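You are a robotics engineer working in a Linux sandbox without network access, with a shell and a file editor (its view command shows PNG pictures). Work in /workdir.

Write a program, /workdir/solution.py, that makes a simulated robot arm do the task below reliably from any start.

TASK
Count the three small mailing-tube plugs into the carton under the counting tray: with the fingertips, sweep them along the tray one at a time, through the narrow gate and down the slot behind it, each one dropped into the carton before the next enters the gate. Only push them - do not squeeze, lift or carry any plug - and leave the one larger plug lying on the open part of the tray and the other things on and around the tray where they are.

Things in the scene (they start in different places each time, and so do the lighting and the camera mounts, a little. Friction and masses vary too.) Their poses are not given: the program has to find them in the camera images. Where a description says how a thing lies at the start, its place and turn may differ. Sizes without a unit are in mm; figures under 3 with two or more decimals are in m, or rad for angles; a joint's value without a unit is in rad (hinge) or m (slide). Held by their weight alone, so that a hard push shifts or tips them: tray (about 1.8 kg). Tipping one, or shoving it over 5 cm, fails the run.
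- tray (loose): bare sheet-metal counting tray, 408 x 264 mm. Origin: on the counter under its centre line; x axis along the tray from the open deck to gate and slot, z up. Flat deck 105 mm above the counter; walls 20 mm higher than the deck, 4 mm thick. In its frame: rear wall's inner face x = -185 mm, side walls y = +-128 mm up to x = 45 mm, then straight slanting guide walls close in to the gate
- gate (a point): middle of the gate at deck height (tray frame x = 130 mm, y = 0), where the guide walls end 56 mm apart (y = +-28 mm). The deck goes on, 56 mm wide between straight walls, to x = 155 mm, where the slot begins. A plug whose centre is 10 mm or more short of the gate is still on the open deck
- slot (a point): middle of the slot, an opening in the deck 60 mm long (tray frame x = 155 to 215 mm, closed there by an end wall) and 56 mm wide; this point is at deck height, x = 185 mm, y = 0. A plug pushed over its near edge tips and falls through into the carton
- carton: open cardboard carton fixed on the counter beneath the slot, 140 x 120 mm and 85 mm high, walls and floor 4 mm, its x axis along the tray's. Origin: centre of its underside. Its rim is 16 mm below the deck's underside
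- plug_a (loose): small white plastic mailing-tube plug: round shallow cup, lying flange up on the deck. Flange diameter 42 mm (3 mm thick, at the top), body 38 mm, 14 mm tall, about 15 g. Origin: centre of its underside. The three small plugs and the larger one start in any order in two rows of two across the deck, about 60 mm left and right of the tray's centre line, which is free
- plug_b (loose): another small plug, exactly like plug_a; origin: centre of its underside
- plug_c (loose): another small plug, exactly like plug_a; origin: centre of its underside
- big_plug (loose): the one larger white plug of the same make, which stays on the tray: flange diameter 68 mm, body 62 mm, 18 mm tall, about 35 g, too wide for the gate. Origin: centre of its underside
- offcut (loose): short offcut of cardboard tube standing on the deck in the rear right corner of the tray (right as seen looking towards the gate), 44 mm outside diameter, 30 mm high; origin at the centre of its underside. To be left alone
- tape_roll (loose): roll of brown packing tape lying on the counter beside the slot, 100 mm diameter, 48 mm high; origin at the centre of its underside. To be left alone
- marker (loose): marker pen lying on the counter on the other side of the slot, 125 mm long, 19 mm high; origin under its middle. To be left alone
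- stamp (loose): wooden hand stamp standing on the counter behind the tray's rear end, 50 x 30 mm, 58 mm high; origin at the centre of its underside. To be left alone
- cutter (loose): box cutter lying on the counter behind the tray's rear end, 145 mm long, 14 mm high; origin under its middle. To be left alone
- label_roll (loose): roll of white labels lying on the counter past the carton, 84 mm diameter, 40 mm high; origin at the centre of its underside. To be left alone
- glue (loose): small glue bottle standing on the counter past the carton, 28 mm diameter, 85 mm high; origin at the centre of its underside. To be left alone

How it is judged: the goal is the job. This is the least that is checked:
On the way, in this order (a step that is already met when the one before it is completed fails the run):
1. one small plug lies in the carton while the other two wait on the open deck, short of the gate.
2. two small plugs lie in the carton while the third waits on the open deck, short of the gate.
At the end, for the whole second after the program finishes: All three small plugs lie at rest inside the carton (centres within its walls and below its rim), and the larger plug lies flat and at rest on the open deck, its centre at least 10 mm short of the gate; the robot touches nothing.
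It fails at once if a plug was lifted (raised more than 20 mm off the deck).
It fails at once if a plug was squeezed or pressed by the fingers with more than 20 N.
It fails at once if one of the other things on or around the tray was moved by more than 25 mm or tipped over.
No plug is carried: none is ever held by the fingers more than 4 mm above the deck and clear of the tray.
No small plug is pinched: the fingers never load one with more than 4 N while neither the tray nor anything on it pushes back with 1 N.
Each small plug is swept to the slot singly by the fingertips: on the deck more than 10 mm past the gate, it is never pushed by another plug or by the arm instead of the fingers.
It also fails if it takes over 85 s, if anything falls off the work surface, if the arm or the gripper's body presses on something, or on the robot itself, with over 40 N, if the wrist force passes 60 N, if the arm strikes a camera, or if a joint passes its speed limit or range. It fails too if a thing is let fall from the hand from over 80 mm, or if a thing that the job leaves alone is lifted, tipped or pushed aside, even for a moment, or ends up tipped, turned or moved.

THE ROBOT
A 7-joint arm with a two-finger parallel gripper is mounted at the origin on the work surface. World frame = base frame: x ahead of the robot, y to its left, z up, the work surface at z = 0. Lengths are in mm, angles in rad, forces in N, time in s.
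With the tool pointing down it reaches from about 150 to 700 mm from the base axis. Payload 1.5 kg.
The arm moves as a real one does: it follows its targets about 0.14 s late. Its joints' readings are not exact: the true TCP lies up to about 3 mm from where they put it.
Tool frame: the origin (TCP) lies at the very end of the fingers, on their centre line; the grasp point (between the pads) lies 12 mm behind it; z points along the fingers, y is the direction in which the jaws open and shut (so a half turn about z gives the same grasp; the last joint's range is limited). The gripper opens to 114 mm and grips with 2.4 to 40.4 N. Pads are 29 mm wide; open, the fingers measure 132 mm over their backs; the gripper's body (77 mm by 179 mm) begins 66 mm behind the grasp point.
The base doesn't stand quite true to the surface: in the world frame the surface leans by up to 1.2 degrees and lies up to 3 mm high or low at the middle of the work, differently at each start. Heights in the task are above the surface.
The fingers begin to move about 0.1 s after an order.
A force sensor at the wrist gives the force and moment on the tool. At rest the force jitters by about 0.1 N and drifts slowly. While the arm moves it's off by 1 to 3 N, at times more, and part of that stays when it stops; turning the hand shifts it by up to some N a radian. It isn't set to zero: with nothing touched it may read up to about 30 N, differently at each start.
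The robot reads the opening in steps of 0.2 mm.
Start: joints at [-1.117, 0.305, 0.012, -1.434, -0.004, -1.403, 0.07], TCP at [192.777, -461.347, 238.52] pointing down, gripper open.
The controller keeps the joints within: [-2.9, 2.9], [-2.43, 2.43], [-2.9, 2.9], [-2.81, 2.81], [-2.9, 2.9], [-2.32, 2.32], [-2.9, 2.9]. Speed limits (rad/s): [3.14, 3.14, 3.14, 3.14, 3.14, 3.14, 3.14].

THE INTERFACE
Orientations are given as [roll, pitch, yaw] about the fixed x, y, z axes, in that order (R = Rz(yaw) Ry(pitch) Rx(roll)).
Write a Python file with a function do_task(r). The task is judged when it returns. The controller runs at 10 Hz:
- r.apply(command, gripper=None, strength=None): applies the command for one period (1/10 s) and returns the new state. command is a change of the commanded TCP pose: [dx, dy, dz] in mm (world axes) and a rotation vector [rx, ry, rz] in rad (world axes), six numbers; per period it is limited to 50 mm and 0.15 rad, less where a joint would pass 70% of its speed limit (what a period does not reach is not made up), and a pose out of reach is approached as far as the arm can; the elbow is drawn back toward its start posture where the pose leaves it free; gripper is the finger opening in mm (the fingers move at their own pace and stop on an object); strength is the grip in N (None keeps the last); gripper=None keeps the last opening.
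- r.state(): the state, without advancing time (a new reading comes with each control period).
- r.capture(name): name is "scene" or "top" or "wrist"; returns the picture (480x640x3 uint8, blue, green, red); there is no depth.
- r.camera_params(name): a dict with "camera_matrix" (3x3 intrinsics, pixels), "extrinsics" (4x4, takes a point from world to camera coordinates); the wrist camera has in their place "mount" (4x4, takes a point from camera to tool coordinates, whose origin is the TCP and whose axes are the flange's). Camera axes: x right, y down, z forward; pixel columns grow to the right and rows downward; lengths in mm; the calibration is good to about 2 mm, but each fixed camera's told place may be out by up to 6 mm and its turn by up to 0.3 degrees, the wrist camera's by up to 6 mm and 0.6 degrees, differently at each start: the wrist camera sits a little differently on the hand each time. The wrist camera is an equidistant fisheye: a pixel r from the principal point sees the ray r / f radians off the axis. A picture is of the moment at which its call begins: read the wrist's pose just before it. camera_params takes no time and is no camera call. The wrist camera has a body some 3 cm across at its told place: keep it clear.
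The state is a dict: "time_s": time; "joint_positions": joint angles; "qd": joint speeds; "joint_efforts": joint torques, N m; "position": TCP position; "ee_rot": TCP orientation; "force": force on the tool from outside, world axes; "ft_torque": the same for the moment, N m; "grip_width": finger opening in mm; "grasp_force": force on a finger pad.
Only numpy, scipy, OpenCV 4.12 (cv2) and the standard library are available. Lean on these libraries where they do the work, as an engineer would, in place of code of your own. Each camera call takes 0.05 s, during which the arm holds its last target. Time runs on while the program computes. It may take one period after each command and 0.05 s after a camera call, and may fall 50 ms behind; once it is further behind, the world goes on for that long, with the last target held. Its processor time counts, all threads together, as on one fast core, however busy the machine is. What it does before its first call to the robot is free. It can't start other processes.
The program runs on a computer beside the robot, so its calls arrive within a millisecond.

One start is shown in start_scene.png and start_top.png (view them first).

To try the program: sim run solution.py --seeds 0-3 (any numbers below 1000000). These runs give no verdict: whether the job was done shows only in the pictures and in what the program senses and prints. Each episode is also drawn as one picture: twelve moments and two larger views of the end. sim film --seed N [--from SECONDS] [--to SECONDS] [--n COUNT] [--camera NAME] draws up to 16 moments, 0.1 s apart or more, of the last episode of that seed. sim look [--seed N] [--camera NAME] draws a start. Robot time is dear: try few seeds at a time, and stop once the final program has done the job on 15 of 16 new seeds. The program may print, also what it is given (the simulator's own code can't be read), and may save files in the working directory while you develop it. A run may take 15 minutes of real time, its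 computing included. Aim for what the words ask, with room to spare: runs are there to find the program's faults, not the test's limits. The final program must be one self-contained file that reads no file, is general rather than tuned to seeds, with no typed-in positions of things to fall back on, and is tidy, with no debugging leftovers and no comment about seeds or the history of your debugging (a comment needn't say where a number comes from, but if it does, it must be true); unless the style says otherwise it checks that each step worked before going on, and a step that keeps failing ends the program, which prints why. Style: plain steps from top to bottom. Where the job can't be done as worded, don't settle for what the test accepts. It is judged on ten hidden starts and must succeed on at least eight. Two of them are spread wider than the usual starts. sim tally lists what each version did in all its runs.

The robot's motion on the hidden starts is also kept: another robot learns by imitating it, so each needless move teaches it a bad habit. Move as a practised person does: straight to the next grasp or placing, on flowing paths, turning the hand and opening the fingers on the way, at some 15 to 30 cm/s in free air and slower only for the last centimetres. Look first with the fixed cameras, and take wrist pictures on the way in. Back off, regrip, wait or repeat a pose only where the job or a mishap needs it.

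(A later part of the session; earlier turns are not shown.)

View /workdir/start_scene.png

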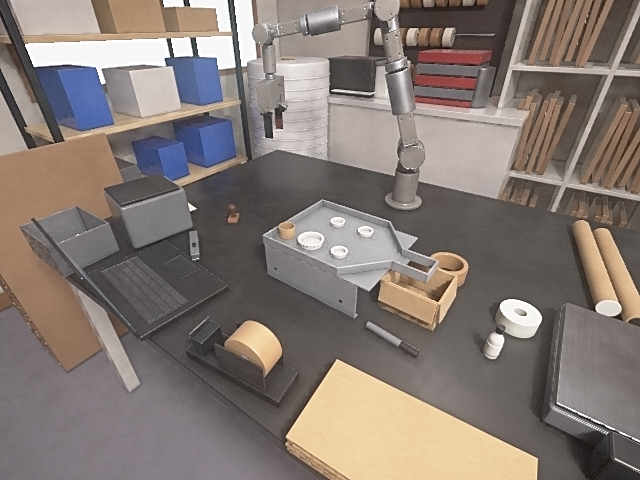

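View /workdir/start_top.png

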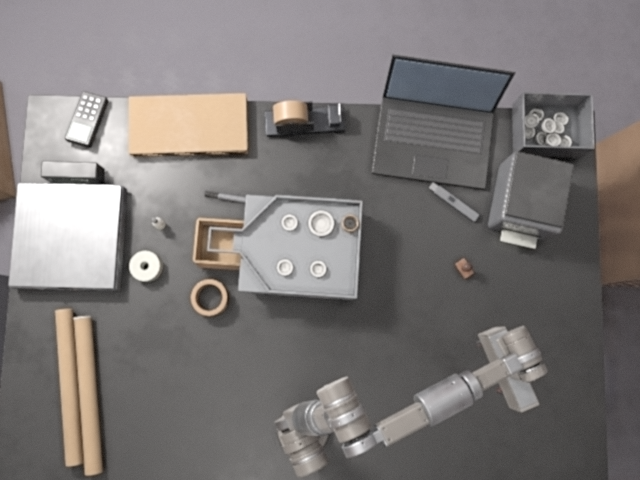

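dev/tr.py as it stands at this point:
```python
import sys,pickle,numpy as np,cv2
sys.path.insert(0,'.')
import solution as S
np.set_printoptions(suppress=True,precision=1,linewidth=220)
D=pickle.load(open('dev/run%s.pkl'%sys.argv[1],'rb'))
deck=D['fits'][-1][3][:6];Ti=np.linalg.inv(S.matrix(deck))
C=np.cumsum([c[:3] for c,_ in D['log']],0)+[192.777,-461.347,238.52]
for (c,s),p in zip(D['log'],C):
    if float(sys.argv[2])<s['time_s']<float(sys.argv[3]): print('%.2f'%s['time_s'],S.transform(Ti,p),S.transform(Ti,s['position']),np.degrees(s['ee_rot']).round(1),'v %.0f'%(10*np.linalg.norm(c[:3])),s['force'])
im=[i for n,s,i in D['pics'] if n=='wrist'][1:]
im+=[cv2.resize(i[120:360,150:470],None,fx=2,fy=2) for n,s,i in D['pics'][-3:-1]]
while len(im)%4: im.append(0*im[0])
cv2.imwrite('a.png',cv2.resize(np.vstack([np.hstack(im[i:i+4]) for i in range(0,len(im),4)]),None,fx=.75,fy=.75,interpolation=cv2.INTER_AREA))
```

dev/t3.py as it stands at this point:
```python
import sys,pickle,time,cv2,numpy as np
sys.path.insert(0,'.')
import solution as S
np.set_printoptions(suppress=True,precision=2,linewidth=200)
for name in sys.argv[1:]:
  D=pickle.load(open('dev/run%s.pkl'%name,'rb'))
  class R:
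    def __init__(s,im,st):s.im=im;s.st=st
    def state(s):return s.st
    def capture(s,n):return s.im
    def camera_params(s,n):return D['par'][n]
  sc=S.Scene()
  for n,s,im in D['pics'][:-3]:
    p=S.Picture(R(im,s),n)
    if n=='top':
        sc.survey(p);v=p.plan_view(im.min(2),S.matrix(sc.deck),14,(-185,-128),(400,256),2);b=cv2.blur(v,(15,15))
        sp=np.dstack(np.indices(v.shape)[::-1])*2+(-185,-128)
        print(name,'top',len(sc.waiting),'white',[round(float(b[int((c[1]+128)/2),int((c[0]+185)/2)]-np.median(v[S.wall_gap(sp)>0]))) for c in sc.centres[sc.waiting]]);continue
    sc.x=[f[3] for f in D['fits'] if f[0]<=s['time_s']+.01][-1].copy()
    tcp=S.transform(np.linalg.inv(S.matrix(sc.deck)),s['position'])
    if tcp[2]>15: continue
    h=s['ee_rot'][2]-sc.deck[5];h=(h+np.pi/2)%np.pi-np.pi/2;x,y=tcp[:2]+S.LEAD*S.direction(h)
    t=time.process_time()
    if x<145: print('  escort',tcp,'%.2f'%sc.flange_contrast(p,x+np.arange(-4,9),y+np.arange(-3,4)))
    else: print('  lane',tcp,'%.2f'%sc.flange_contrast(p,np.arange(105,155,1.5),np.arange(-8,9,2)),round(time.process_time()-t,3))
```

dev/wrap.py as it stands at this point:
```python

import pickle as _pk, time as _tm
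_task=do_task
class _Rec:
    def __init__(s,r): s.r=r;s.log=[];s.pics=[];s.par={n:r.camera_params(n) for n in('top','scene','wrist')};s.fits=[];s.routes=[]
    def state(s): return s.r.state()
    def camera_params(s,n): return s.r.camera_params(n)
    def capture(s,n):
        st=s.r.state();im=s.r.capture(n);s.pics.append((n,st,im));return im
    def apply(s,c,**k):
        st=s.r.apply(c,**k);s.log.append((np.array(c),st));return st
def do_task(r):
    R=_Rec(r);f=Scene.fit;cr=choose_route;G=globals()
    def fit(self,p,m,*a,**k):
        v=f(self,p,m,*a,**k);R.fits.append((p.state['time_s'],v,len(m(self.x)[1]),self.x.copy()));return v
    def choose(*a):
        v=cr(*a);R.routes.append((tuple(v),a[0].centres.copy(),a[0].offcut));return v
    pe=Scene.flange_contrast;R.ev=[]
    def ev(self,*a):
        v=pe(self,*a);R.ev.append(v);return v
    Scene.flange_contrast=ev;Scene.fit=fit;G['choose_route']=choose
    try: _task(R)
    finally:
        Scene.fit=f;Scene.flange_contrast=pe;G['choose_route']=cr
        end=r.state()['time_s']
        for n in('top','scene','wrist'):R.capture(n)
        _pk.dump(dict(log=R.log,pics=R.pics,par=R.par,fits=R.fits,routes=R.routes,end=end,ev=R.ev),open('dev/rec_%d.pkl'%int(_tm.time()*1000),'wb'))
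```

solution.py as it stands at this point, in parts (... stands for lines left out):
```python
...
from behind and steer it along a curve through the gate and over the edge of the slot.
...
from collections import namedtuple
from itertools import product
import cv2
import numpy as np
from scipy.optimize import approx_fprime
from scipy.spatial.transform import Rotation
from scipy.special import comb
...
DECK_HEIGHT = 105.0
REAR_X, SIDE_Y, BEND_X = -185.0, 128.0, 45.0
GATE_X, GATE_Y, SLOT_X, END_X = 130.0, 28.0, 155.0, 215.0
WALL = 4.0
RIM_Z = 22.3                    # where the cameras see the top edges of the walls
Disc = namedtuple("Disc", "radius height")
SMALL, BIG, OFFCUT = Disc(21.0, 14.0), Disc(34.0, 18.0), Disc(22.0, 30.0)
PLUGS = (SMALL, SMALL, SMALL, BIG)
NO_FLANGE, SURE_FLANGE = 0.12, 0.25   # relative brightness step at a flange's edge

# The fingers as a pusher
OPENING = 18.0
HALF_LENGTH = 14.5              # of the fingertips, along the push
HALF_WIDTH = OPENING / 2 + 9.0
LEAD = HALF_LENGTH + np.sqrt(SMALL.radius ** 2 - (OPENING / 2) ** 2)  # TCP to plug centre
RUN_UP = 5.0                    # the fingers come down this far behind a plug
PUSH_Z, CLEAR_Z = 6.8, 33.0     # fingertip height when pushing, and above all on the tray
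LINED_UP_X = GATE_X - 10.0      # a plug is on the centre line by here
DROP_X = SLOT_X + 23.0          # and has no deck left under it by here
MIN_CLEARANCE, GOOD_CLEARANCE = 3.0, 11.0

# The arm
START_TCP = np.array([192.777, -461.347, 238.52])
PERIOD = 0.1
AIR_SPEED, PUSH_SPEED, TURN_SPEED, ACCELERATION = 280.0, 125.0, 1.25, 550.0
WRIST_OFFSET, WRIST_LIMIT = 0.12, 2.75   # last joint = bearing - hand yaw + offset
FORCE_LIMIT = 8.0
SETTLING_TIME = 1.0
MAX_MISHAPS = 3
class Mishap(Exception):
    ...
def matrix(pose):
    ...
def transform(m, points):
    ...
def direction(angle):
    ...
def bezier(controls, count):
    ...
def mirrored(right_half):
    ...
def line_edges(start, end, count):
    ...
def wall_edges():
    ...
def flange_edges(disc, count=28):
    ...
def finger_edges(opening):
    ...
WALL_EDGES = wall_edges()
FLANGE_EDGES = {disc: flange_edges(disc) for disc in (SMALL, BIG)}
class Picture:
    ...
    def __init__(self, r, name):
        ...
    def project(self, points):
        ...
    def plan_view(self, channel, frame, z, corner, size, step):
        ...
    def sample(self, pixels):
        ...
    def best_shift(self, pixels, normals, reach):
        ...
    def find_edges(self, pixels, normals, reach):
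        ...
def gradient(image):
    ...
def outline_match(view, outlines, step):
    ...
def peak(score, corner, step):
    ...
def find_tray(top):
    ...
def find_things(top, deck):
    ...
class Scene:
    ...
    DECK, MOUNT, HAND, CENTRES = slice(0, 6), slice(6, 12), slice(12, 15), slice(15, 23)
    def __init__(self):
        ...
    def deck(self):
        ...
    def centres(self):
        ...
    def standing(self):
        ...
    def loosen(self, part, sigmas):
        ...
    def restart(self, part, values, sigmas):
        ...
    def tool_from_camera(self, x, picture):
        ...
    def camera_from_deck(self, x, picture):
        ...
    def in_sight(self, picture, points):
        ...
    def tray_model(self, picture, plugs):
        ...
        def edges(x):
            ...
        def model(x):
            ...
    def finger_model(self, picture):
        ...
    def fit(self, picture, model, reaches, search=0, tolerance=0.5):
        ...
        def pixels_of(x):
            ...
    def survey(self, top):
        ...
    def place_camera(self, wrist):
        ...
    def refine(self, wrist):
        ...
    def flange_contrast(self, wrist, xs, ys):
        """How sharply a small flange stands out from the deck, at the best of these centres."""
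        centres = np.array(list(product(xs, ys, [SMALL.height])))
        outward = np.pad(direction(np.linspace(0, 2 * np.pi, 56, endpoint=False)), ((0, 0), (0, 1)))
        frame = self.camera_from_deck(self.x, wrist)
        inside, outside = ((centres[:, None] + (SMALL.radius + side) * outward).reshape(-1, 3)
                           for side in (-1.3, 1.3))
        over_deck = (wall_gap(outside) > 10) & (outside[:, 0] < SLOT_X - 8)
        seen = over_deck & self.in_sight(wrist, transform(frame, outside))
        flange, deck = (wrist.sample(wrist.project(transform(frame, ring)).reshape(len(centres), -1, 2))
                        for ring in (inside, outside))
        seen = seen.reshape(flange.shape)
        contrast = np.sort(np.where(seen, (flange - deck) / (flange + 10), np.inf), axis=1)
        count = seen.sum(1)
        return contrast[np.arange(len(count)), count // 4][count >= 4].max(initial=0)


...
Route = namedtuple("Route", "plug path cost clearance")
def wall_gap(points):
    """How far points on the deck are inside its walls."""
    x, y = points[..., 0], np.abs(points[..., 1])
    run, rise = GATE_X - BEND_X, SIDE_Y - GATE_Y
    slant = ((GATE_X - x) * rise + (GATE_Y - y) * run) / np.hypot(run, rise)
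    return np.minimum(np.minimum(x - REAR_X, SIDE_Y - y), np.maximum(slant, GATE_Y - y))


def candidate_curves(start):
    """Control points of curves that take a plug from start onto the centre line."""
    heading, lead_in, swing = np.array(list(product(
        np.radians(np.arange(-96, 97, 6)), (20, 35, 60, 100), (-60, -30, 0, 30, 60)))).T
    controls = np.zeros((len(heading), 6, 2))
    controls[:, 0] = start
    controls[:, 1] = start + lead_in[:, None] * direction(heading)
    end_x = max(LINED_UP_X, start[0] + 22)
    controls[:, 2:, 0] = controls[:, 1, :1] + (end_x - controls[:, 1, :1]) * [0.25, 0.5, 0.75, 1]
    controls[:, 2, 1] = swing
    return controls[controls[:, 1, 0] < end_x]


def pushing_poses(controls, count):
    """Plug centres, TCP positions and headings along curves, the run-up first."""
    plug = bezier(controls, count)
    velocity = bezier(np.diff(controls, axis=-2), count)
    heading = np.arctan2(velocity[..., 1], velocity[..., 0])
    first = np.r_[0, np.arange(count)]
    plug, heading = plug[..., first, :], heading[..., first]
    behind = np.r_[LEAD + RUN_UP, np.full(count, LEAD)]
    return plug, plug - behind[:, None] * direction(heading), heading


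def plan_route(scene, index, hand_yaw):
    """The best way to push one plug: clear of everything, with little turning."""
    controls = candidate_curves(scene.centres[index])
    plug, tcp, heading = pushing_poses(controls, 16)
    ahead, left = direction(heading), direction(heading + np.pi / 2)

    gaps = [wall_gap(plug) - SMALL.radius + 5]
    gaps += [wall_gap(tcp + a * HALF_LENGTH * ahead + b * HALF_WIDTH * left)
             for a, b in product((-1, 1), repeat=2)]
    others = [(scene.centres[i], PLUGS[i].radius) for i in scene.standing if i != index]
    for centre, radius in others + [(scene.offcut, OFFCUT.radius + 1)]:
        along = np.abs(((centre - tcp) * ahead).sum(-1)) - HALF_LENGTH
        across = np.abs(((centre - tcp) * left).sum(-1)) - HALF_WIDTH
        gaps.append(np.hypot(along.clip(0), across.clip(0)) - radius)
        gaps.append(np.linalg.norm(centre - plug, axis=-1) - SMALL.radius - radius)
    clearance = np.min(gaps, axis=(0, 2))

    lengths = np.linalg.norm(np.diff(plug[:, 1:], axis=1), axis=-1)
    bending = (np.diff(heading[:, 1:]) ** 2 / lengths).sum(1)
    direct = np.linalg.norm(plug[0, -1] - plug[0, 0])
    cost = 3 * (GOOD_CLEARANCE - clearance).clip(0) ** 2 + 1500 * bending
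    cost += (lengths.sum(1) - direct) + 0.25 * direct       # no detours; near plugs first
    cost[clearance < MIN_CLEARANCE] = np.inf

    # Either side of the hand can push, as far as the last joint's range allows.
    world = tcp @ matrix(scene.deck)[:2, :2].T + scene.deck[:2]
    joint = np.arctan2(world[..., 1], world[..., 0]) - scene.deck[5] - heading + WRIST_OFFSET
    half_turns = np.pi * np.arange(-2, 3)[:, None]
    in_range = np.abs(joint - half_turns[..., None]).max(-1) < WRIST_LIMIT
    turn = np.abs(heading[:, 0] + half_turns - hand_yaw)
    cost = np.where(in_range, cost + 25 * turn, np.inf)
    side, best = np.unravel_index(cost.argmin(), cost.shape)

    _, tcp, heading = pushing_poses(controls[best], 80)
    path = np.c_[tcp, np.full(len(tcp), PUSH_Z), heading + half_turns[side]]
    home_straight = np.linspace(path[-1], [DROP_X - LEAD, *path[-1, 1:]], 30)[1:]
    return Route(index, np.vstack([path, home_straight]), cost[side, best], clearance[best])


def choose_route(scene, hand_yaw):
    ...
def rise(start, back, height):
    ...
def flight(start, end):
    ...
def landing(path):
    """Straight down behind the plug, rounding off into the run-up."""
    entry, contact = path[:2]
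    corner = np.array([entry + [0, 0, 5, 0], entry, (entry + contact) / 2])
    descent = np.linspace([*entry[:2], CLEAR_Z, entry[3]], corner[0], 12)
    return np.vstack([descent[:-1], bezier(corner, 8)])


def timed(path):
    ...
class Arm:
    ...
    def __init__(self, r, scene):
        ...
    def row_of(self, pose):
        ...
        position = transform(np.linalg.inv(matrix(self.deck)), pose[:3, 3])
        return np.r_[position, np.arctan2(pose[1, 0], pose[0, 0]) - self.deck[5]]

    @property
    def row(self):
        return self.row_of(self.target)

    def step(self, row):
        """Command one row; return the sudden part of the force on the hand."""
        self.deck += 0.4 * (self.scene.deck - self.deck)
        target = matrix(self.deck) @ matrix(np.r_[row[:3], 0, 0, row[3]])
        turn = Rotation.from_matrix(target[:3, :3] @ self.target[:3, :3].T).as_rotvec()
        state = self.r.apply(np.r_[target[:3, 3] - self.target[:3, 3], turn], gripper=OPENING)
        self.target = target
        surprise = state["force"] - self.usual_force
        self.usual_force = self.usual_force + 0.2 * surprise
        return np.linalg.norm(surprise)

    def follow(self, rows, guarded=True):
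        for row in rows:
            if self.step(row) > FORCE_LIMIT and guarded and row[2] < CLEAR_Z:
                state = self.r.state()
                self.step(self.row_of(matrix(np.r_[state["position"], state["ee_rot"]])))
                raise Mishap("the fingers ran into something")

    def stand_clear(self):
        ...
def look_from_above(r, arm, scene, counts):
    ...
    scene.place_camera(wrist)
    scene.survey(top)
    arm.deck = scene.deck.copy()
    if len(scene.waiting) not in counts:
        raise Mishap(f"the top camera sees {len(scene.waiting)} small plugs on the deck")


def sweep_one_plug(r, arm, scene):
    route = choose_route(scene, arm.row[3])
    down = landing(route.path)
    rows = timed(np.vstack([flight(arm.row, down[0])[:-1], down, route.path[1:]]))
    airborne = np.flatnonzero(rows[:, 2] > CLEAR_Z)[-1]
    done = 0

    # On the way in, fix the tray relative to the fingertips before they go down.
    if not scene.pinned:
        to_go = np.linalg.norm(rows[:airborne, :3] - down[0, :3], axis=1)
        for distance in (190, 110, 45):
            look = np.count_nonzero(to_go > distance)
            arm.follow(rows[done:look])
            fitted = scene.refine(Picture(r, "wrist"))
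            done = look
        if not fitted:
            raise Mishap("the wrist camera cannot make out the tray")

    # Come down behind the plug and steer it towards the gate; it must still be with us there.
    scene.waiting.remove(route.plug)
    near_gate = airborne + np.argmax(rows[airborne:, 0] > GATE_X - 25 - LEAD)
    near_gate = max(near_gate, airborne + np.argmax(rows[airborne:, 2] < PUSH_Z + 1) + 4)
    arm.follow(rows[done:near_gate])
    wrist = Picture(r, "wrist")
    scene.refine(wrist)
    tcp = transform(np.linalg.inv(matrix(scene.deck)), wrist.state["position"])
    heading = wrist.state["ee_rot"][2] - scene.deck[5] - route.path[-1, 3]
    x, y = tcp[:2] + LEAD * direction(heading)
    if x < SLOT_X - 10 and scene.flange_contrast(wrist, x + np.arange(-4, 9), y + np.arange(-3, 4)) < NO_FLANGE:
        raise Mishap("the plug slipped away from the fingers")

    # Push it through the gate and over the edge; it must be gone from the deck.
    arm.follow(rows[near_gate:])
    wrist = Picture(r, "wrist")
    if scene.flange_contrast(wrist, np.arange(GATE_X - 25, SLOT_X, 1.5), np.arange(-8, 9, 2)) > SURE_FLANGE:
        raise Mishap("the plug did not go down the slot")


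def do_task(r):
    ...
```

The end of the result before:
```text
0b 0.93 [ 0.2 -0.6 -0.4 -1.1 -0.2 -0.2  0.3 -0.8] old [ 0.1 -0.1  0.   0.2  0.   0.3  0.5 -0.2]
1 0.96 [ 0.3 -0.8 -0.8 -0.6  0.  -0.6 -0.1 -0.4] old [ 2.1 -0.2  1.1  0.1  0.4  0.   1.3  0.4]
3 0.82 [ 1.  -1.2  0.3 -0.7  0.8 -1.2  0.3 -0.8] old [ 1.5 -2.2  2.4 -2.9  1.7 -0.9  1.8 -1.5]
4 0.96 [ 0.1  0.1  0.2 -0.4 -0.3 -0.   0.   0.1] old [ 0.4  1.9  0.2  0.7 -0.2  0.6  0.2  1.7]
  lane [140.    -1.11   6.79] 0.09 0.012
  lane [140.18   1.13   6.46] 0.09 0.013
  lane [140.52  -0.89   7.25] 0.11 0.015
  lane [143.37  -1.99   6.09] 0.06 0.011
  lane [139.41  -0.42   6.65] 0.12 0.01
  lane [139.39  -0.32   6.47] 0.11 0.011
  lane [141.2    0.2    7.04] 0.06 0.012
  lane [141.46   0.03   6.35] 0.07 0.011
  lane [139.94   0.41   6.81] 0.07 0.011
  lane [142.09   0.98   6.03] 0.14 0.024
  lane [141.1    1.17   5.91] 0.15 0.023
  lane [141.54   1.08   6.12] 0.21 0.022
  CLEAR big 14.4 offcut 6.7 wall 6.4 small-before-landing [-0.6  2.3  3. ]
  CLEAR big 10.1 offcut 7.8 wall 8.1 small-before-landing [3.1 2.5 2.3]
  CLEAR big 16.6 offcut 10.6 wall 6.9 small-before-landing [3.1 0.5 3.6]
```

```bash
cd /workdir; python3 dev/tr.py 1 1.8 3.3; python3 dev/tr.py 4 7.2 8.3;python3 dev/tr.py 3 11.8 13.2; cat > dev/t5.py <<'E'
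exec(open('dev/t3.py').read().split("for name in")[0])
D=pickle.load(open('dev/run4.pkl','rb'))
class R:
    def __init__(s,im,st):s.im=im;s.st=st
    def state(s):return s.st
    def capture(s,n):return s.im
    def camera_params(s,n):return D['par'][n]
n,s,im=D['pics'][10];p=S.Picture(R(im,s),n);sc=S.Scene();sc.x=D['fits'][-1][3].copy()
b=max((sc.flange_contrast(p,[x],[y]),x,y) for x in np.arange(105,155,1.5) for y in range(-8,9,2));print(b)
ring=np.pad(S.direction(np.linspace(0,2*np.pi,56,endpoint=False)),((0,0),(0,1)))*22.3+[b[1],b[2],14];P=S.transform(sc.camera_from_deck(sc.x,p),ring);ok=sc.in_sight(p,P)&(S.wall_gap(ring)>10)&(ring[:,0]<147)
v=cv2.resize(im[230:400,230:410],None,fx=5,fy=5)
for q in p.project(P)[ok]: cv2.circle(v,np.int32((q-230+.5)*5),3,(0,255,0),-1)
cv2.imwrite('a.png',v)
E
python3 dev/t5.py
```

View /workdir/a.png

```text
1.81 [-106.3  169.3  113.6] [-129.9  202.1  122.7] [179.8  -0.4 -88.1] v 276 [-2.  -5.1 -0.9]
1.91 [-89.3 148.7 107.4] [-113.1  177.7  118.9] [-179.8   -0.3  -91. ] v 274 [ 0.6 -5.6 -1.1]
2.06 [-72.5 129.2 100. ] [-90.  148.2 112.1] [-179.5   -0.2  -93.9] v 267 [-0.1 -5.6 -1.7]
2.16 [-56.2 110.9  89.3] [-80.8 139.2 106.1] [179.9  -0.6 -97.6] v 269 [-1.3 -5.8 -2.6]
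2.26 [-43.2  96.3  75.9] [-63.4 117.4  96.6] [-179.8   -0.3 -100.1] v 236 [ 1.5 -4.9 -1.8]
2.41 [-34.9  87.2  61.7] [-43.3  96.5  81.4] [-179.9   -0.2 -102.7] v 188 [ 0.5 -5.4 -1.3]
2.51 [-30.4  82.2  46.3] [-37.6  90.9  69.9] [ 179.8   -0.3 -104.5] v 169 [ 0.1 -3.9 -1.6]
2.61 [-29.3  80.9  31.5] [-32.3  83.5  55.6] [ 179.9   -0.2 -105.4] v 148 [ 0.4 -4.8 -1.4]
2.71 [-29.4  80.9  19.2] [-26.3  78.4  40.9] [ 179.8   -0.1 -105.4] v 123 [ 0.9 -3.5 -1.9]
2.81 [-29.4  80.9   9.5] [-26.9  78.2  28. ] [ 179.8   -0.2 -105.6] v 97 [ 0.4 -5.  -1.8]
2.91 [-27.9  80.1   5.5] [-27.2  79.7  17.1] [ 179.5   -0.3 -105.7] v 44 [ 0.1 -5.1 -2.7]
3.01 [-22.8  77.3   5.4] [-27.9  80.2  10.1] [ 179.4   -0.3 -106. ] v 58 [ 0.1 -4.8 -2.5]
3.11 [-13.2  72.5   5.4] [-26.6  79.9   7.4] [ 179.3   -0.5 -106.6] v 107 [ 0.2 -6.4 -2.6]
3.21 [-2.7 67.2  5.4] [-17.7  74.8   6.4] [ 179.3   -0.5 -107.5] v 118 [ 1.1 -5.5 -3. ]
7.21 [-65.4  53.5  55.6] [-28.2  42.4  59.8] [-179.7    0.4   73. ] v 270 [-5.1 -0.8 -1.6]
7.31 [-87.3  59.9  52.1] [-54.6  50.   58.5] [-179.6    0.4   72.3] v 230 [-3.7 -0.4 -1. ]
7.41 [-103.5   64.6   47.2] [-80.   57.4  55.5] [-179.4    0.6   71.5] v 176 [-5.5 -0.4 -2.3]
7.51 [-113.4   67.6   40.8] [-101.    61.9   51.2] [-179.5    0.7   70.6] v 122 [-5.5 -1.7 -1.4]
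7.61 [-116.8   68.5   33.9] [-111.5   65.5   45.1] [-179.5    0.6   70.4] v 78 [-5.1 -0.7 -1.3]
7.71 [-116.9   68.5   23.8] [-116.2   67.4   38.1] [-179.6    0.5   70.3] v 101 [-4.6 -0.7 -1.3]
7.81 [-117.    68.5   12.8] [-116.5   67.6   29.7] [-179.8    0.4   70.5] v 110 [-4.3 -0.9 -1.9]
7.91 [-115.9   68.4    7.1] [-114.7   68.4   18.8] [-179.7    0.4   70.8] v 58 [-4.9  0.6 -1.9]
8.01 [-111.5   68.     6.5] [-113.7   69.1   11. ] [-179.5    0.5   70.9] v 45 [-5.1  0.1 -2.3]
8.11 [-103.    68.5    6.4] [-112.5   68.2    7.7] [-179.5    0.5   70.2] v 85 [-5.2 -0.6 -2.1]
8.21 [-92.3  68.5   6.4] [-109.1   68.6    5.6] [-179.5    0.7   68. ] v 108 [-4.4 -1.2 -2. ]
11.88 [-122.3  -50.6   35. ] [-116.5  -48.1   47.2] [-178.9    0.6 -104.9] v 82 [ 3.3 -0.5  0.3]
11.98 [-122.6  -50.7   25.9] [-122.1  -50.8   39.7] [-178.9    0.6 -105.3] v 92 [ 2.5 -0.2 -0.5]
12.08 [-122.6  -50.7   14.4] [-123.6  -53.2   31.6] [-178.7    0.7 -105.4] v 115 [ 2.9 -0.2  0.6]
12.18 [-121.9  -50.9    7.6] [-123.   -51.8   20.1] [-179.     0.6 -105.4] v 68 [ 2.  -0.6  0.2]
12.28 [-118.7  -51.9    6.4] [-121.8  -50.8   11.3] [-179.2    0.6 -105.3] v 36 [2.1 0.  0. ]
12.38 [-115.6  -54.5    6.4] [-120.3  -50.6    7.7] [-179.4    0.5 -105.2] v 40 [ 1.8 -0.1  0.2]
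12.48 [-111.1  -58.7    6.4] [-117.   -52.9    5.8] [-179.3    0.5 -103.2] v 62 [ 2.6 -0.4 -0.1]
12.58 [-105.6  -62.9    6.4] [-111.3  -54.9    4.6] [-179.5    0.4  -98.9] v 69 [ 2.3 -0.1 -0.5]
12.68 [-99.5 -66.4   6.4] [-105.5  -59.     4.5] [-179.4    0.4  -93.4] v 70 [2.5 0.4 0.5]
12.78 [-92.6 -69.1   6.4] [-99.6 -63.6   4.4] [-179.2    0.3  -87.6] v 74 [ 2.2 -0.1  0.2]
12.88 [-84.8 -70.9   6.4] [-93.1 -67.3   4.5] [-179.1    0.2  -81.8] v 80 [ 2.8 -0.  -0.3]
12.98 [-76.1 -71.6   6.3] [-86.1 -69.3   4.4] [-179.     0.1  -76.2] v 87 [2.9 0.2 0.1]
13.08 [-66.5 -70.8   6.3] [-78.8 -70.6   4.3] [-179.     0.   -71.1] v 97 [ 2.1 -0.3  0.1]
13.18 [-56.1 -68.4   6.3] [-70.8 -71.7   3.9] [-179.    -0.1  -66.7] v 106 [ 2.6 -0.3  0.4]
(np.float32(0.20795682), np.float64(120.0), -4)
```

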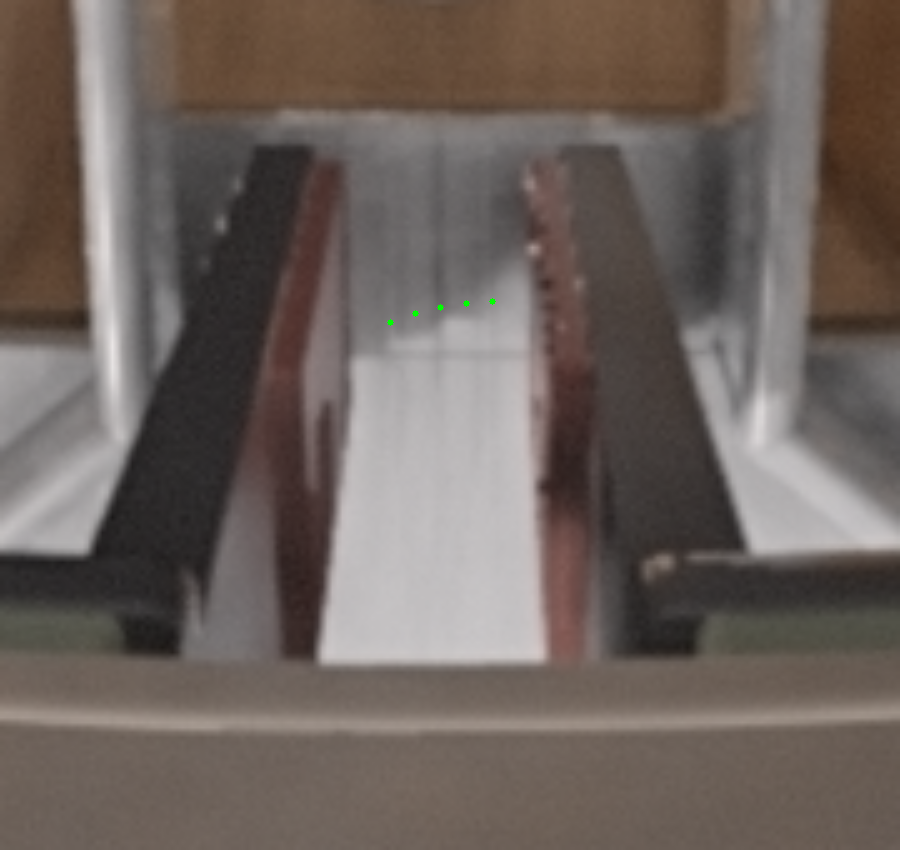

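```bash
cd /workdir; python3 - <<'E'
exec(open('dev/edit.py').read())
rep("RUN_UP = 5.0 ","RUN_UP = 7.0 ")
rep("SURE_FLANGE = 0.12, 0.25","SURE_FLANGE = 0.12, 0.28")
rep("entry, (entry + contact) / 2]","entry, entry + 0.4 * (contact - entry)]")
rep("""        over_deck = (wall_gap(outside) > 10) & (outside[:, 0] < SLOT_X - 8)
        seen = over_deck & self.in_sight(wrist, transform(frame, outside))
""","""        seen = (wall_gap(outside) > 10) & self.in_sight(wrist, transform(frame, outside))
""")
between("def sweep_one_plug","def do_task",'''def fly_in_looking(r, arm, scene, rows):
    """Follow rows through the air, fixing the tray with wrist pictures on the way."""
    to_go = np.linalg.norm(rows[:, :3] - rows[-1, :3], axis=1)
    *legs, last_leg = np.split(rows, [np.count_nonzero(to_go > distance) for distance in (190, 110, 45)])
    for leg in legs:
        arm.follow(leg)
        fitted = scene.refine(Picture(r, "wrist"))
    if not fitted:
        raise Mishap("the wrist camera cannot make out the tray")
    arm.follow(last_leg)


def sweep_one_plug(r, arm, scene):
    route = choose_route(scene, arm.row[3])
    down = landing(route.path)
    rows = timed(np.vstack([flight(arm.row, down[0])[:-1], down, route.path[1:]]))
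    over_plug = np.flatnonzero(rows[:, 2] > CLEAR_Z)[-1] + 1
    in_contact = np.flatnonzero(rows[:, 2] > PUSH_Z + 0.5)[-1] + 6
    near_gate = in_contact + np.count_nonzero(rows[in_contact:, 0] + LEAD < GATE_X - 25)

    # Fly to the plug.
    if scene.pinned:
        arm.follow(rows[:over_plug])
    else:
        fly_in_looking(r, arm, scene, rows[:over_plug])

    # Come down behind it and steer it towards the gate, where it must still be at the fingers.
    scene.waiting.remove(route.plug)
    arm.follow(rows[over_plug:near_gate])
    wrist = Picture(r, "wrist")
    scene.refine(wrist)
    hand = arm.actual_row()
    x, y = hand[:2] + LEAD * direction(hand[3] - route.path[-1, 3])
    if x < GATE_X and scene.flange_contrast(wrist, x + np.arange(-6, 9), y + np.arange(-3, 4)) < NO_FLANGE:
        raise Mishap("the plug slipped away from the fingers")

    # Push it through the gate: the fingers must get to the slot, low, with no plug left behind.
    arm.follow(rows[near_gate:])
    hand, wrist = arm.actual_row(), Picture(r, "wrist")
    if hand[0] + LEAD < SLOT_X + 8 or hand[2] > SMALL.height - 1:
        raise Mishap("the fingers did not get the plug over the edge of the slot")
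    behind = hand[0] - LEAD - np.arange(0, 25, 1.5)
    if scene.flange_contrast(wrist, behind, np.arange(-24, 25, 1.5)) > SURE_FLANGE:
        raise Mishap("the plug was left behind at the gate")


''')
rep("""    wrist = Picture(r, "wrist")
    scene.refine(wrist)
    hand = arm.actual_row()
""","""    hand, wrist = arm.actual_row(), Picture(r, "wrist")
    scene.refine(wrist)
""")
rep('''    def step(self, row):''','''    def actual_row(self):
        state = self.r.state()
        return self.row_of(matrix(np.r_[state["position"], state["ee_rot"]]))

    def step(self, row):''')
rep('''                state = self.r.state()
                self.step(self.row_of(matrix(np.r_[state["position"], state["ee_rot"]])))
''','''                self.step(self.actual_row())
''')
save()
w=open('dev/wrap.py').read()
w=w.replace("R.fits.append((p.state['time_s'],v,","R.fits.append((p.state['time_s'],getattr(self,'share',0),")
open('dev/wrap.py','w').write(w)
E
cat > dev/mc.py <<'E'
import sys,numpy as np
sys.path.insert(0,'.')
import solution as S
np.set_printoptions(suppress=True,precision=0,linewidth=200)
rg=np.random.default_rng(0);cl=[];flips=0;N=500;bad=0;rmax=0;dur=[]
for n in range(N):
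    while 1:
        P=np.array([[rg.uniform(-8,20),rg.uniform(52,74)],[rg.uniform(-8,20),-rg.uniform(52,74)],[rg.uniform(-96,-74),rg.uniform(52,74)],[rg.uniform(-96,-74),-rg.uniform(52,74)]])[rg.permutation(4)]
        off=np.array([rg.uniform(-160,-150),rg.uniform(-102,-62)])
        if (np.linalg.norm(P-off,axis=1)>[52,52,52,62]).all():break
    sc=S.Scene();sc.x[:6]=[rg.uniform(470,610),rg.uniform(-170,170),105,0,0,np.radians(rg.uniform(66,114))];sc.centres[:]=P;sc.offcut=off;sc.waiting=[0,1,2]
    row=np.r_[S.transform(np.linalg.inv(S.matrix(sc.deck)),S.START_TCP),-1.17-sc.deck[5]];c=[];T=0;side=None
    try:
        while sc.waiting:
            r=S.choose_route(sc,row[3]);c.append(r.clearance);sc.waiting.remove(r.plug)
            d=S.landing(r.path);rows=S.timed(np.vstack([S.flight(row,d[0])[:-1],d,r.path[1:]]));assert np.isfinite(rows).all();T+=len(rows)/10
            assert abs(np.diff(rows[:,3])).max()<.14
            flips+= side is not None and abs(side-rows[-1,3])>1;row=rows[-1];side=row[3]
            rmax=max(rmax,np.linalg.norm(S.transform(S.matrix(sc.deck),rows[:,:3])[:,:2],axis=1).max())
    except S.Mishap as e: bad+=1;print('fail',sc.deck[:2],np.degrees(sc.deck[5]).round(),P.ravel(),off,sc.waiting);continue
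    cl.append(min(c));dur.append(T)
    if min(c)<5: print(np.round(c,1).tolist(),sc.deck[:2],np.degrees(sc.deck[5]).round(),P.ravel(),off)
print(bad,np.percentile(cl,[1,5,25,50]).tolist(),flips/N,rmax,np.percentile(dur,[0,50,100]))
E
OMP_NUM_THREADS=1 python3 dev/mc.py
```

```text
[11.3, 12.0, 3.3] [586.  11.] 105.0 [-81.  70.  -5. -73.   4.  65. -76. -65.] [-153.  -79.]
[11.4, 12.0, 5.0] [ 579. -112.] 94.0 [  8. -74. -78.  69.  12.  74. -76. -66.] [-155.  -93.]
fail [551.   9.] 83.0 [-79. -70. -92.  53.  15.  57.  -6. -64.] [-157.  -88.] [0]
[12.0, 7.4, 3.2] [602. 103.] 72.0 [ -2.  72. -86. -70.  -2. -64. -83.  71.] [-153.  -66.]
[12.0, 12.0, 4.3] [505. -99.] 96.0 [ 13.  63. -89. -71. -81.  69.  16. -52.] [-157.  -77.]
fail [534.  34.] 67.0 [-82. -72. -90.  73.  13.  64.  -3. -60.] [-154.  -88.] [0]
[12.0, 10.3, 3.8] [511. -79.] 68.0 [-96. -70.  -6. -60.   8.  71. -92.  60.] [-154.  -68.]
[10.9, 12.0, 4.4] [589.  34.] 73.0 [-78.  55.  -4. -71.  16.  62. -77. -63.] [-157.  -93.]
[12.0, 12.0, 5.0] [ 472. -126.] 78.0 [-88.  70.   2.  71. -86. -73.   5. -59.] [-157.  -71.]
[12.0, 12.0, 3.3] [ 491. -152.] 106.0 [-93. -70.  16.  59. -84.  54.   6. -54.] [-159.  -78.]
[12.0, 7.5, 4.1] [577. -58.] 111.0 [-89.  70. -85. -70.  19. -65.  -1.  54.] [-158.  -68.]
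[12.0, 12.0, 3.4] [589. -24.] 82.0 [-75.  64. -93. -69.  17.  67.  -5. -63.] [-153.  -76.]
[7.4, 8.3, 4.5] [532. -23.] 67.0 [-91.  70.  -1. -70. -80. -73.  -5.  56.] [-151.  -68.]
fail [581. -21.] 78.0 [-77.  70. -79. -60.  16. -61.  -8.  67.] [-150.  -96.] [0]
[12.0, 12.0, 4.0] [507. -34.] 90.0 [-79.  54. -94. -69.  -1.  63.  18. -69.] [-156.  -77.]
[12.0, 10.3, 3.4] [520. 113.] 86.0 [-82. -62. -83.  70.  20. -67.  -5.  59.] [-160.  -72.]
[12.0, 12.0, 3.0] [ 505. -118.] 82.0 [-88.  55.  11.  55. -92. -70.  -2. -57.] [-159.  -95.]
[12.0, 12.0, 4.8] [555.  93.] 86.0 [  6. -73.  10.  58. -87.  58. -79. -73.] [-154.  -79.]
[12.0, 12.0, 4.8] [550. -93.] 111.0 [-83.  62.  -3. -73.   6.  57. -87. -72.] [-153.  -88.]
fail [548. -22.] 84.0 [ 15.  70. -89. -71. -94.  60.  -7. -52.] [-152.  -83.] [1]
[11.3, 12.0, 4.0] [602.  50.] 70.0 [  7. -74.  -8.  54. -78.  73. -76. -72.] [-154.  -74.]
[12.0, 10.4, 4.7] [ 529. -119.] 99.0 [ 17. -69.  -4.  71. -76. -54. -81.  64.] [-154.  -75.]
[12.0, 12.0, 4.5] [569.  47.] 82.0 [ 10. -61.   0.  70. -84. -53. -83.  70.] [-157.  -80.]
[12.0, 12.0, 3.1] [481. -16.] 95.0 [-94. -72. -95.  54.  -4.  55.   2. -54.] [-158.  -76.]
[11.5, 12.0, 4.3] [530. 108.] 70.0 [-77. -69.  -5.  66. -94.  69.  -2. -61.] [-157.  -63.]
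[12.0, 12.0, 3.7] [ 513. -153.] 108.0 [-88.  71. -88. -68.   9. -71.  -4.  56.] [-160.  -96.]
[12.0, 12.0, 4.4] [541. -91.] 67.0 [ -3. -71.   2.  61. -90.  61. -83. -67.] [-156.  -87.]
[12.0, 11.9, 4.8] [530.   0.] 105.0 [  2. -67. -88. -55.  -3.  70. -87.  72.] [-158.  -67.]
[12.0, 12.0, 4.0] [ 581. -151.] 71.0 [ 17.  67. -78.  60. -77. -74.   8. -66.] [-152.  -83.]
[11.3, 11.2, 3.8] [481. 127.] 81.0 [-93. -69. -79.  55.   6.  70.  -7. -55.] [-154.  -89.]
fail [470. -39.] 107.0 [  2.  58. -89. -73. -86.  72.  -8. -55.] [-153.  -67.] [1]
fail [ 559. -148.] 93.0 [ -5. -71. -77.  72. -79. -71.  -1.  62.] [-153.  -84.] [1]
[12.0, 12.0, 4.2] [474. 129.] 94.0 [-87.  67. -90. -73.   7.  63.  -6. -70.] [-156.  -97.]
[12.0, 11.1, 4.1] [480.  79.] 78.0 [-93.  70.  -7. -63. -91. -62.  -4.  54.] [-158.  -64.]
[10.8, 12.0, 4.1] [500.  95.] 75.0 [-90.  68. -92. -71.   3.  62.  14. -63.] [-155.  -73.]
[12.0, 12.0, 4.0] [ 567. -146.] 101.0 [  6.  69. -87. -71. -87.  64.   8. -67.] [-159.  -76.]
[12.0, 12.0, 3.5] [549. 128.] 77.0 [ 13.  61. -96.  67. -91. -73.   4. -62.] [-157.  -84.]
fail [592.  -5.] 104.0 [-76.  72. -96. -60.   3. -71.   4.  55.] [-158.  -94.] [0]
fail [595. -17.] 75.0 [  1.  68. -84.  61. -79. -72.  -4. -56.] [-160. -101.] [2]
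[12.0, 11.1, 4.8] [ 524. -114.] 112.0 [-87.  70. -95. -71.  12. -55.  -2.  57.] [-159.  -89.]
fail [491. 144.] 74.0 [-80.  71.  16. -72. -75. -54.  -2.  57.] [-153.  -72.] [0]
9 [3.352742075886092, 4.568072226882343, 7.947267040325656, 9.890573302152902] 0.124 762.4675988434819 [13. 15. 17.]
```

```bash
cd /workdir; python3 - <<'E'
exec(open('dev/edit.py').read())
between("def candidate_curves","def pushing_poses",'''def candidate_curves(start):
    """Control points of curves that take a plug from start onto the centre line."""
    inward = -1 if start[1] > 0 else 1
    heading, lead_in, advance, swing = np.array(list(product(
        inward * np.radians(np.arange(-44, 97, 4)), (12, 20, 35, 70), (0.05, 0.25),
        inward * np.array([-30, 0, 30, 60, 100])))).T
    end_x = max(LINED_UP_X, start[0] + 15)
    controls = np.zeros((len(heading), 6, 2))
    controls[:, 0] = start
    controls[:, 1] = start + lead_in[:, None] * direction(heading)
    remaining = end_x - controls[:, 1, 0]
    controls[:, 2] = np.c_[controls[:, 1, 0] + advance * remaining, swing]
    controls[:, 3:, 0] = end_x - remaining[:, None] * [0.5, 0.25, 0]
    return controls[remaining > 0]


''')
rep("pushing_poses(controls, 16)","pushing_poses(controls, 22)")
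rep("GOOD_CLEARANCE = 3.0, 11.0","GOOD_CLEARANCE = 1.5, 11.0")
save()
E
sed -i 's/if min(c)<5/if min(c)<3.5/' dev/mc.py; time OMP_NUM_THREADS=1 python3 dev/mc.py
```

```text
[11.3, 12.0, 3.4] [586.  11.] 105.0 [-81.  70.  -5. -73.   4.  65. -76. -65.] [-153.  -79.]
[11.0, 12.0, 2.9] [534.  34.] 67.0 [-82. -72. -90.  73.  13.  64.  -3. -60.] [-154.  -88.]
[11.9, 11.8, 1.6] [ 490. -104.] 67.0 [  3.  62.   7. -67. -95. -74. -93.  59.] [-153.  -91.]
fail [507. 133.] 82.0 [-82.  63.  -3. -68. -96. -73.  -5.  60.] [-155.  -85.] [2]
[10.7, 12.0, 3.5] [507. -34.] 90.0 [-79.  54. -94. -69.  -1.  63.  18. -69.] [-156.  -77.]
[11.7, 12.0, 3.0] [583. -31.] 90.0 [-75.  57.  -4. -63. -92. -71.  11.  62.] [-154.  -79.]
[12.0, 12.0, 2.4] [ 505. -118.] 82.0 [-88.  55.  11.  55. -92. -70.  -2. -57.] [-159.  -95.]
[11.1, 12.0, 1.6] [548. -22.] 84.0 [ 15.  70. -89. -71. -94.  60.  -7. -52.] [-152.  -83.]
[12.0, 12.0, 2.6] [481. -16.] 95.0 [-94. -72. -95.  54.  -4.  55.   2. -54.] [-158.  -76.]
[12.0, 8.5, 1.8] [484. -45.] 69.0 [-95. -72.   6. -74.   7.  62. -85.  74.] [-151.  -80.]
[12.0, 12.0, 3.1] [ 581. -151.] 71.0 [ 17.  67. -78.  60. -77. -74.   8. -66.] [-152.  -83.]
[11.1, 11.2, 3.2] [481. 127.] 81.0 [-93. -69. -79.  55.   6.  70.  -7. -55.] [-154.  -89.]
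[12.0, 7.2, 2.8] [545. -72.] 95.0 [-84. -72.  -3.  73.  -6. -61. -78.  70.] [-157.  -65.]
[12.0, 8.0, 3.2] [470. -63.] 72.0 [ -3. -53. -94. -70.   2.  69. -84.  69.] [-154.  -72.]
[12.0, 12.0, 3.1] [549. 128.] 77.0 [ 13.  61. -96.  67. -91. -73.   4. -62.] [-157.  -84.]
1 [2.777669684098359, 4.275103388062588, 7.919488322287869, 9.806526960218243] 0.12 761.8241188740305 [13. 15. 17.]

real	1m30.900s
user	1m30.652s
sys	0m0.157s
```

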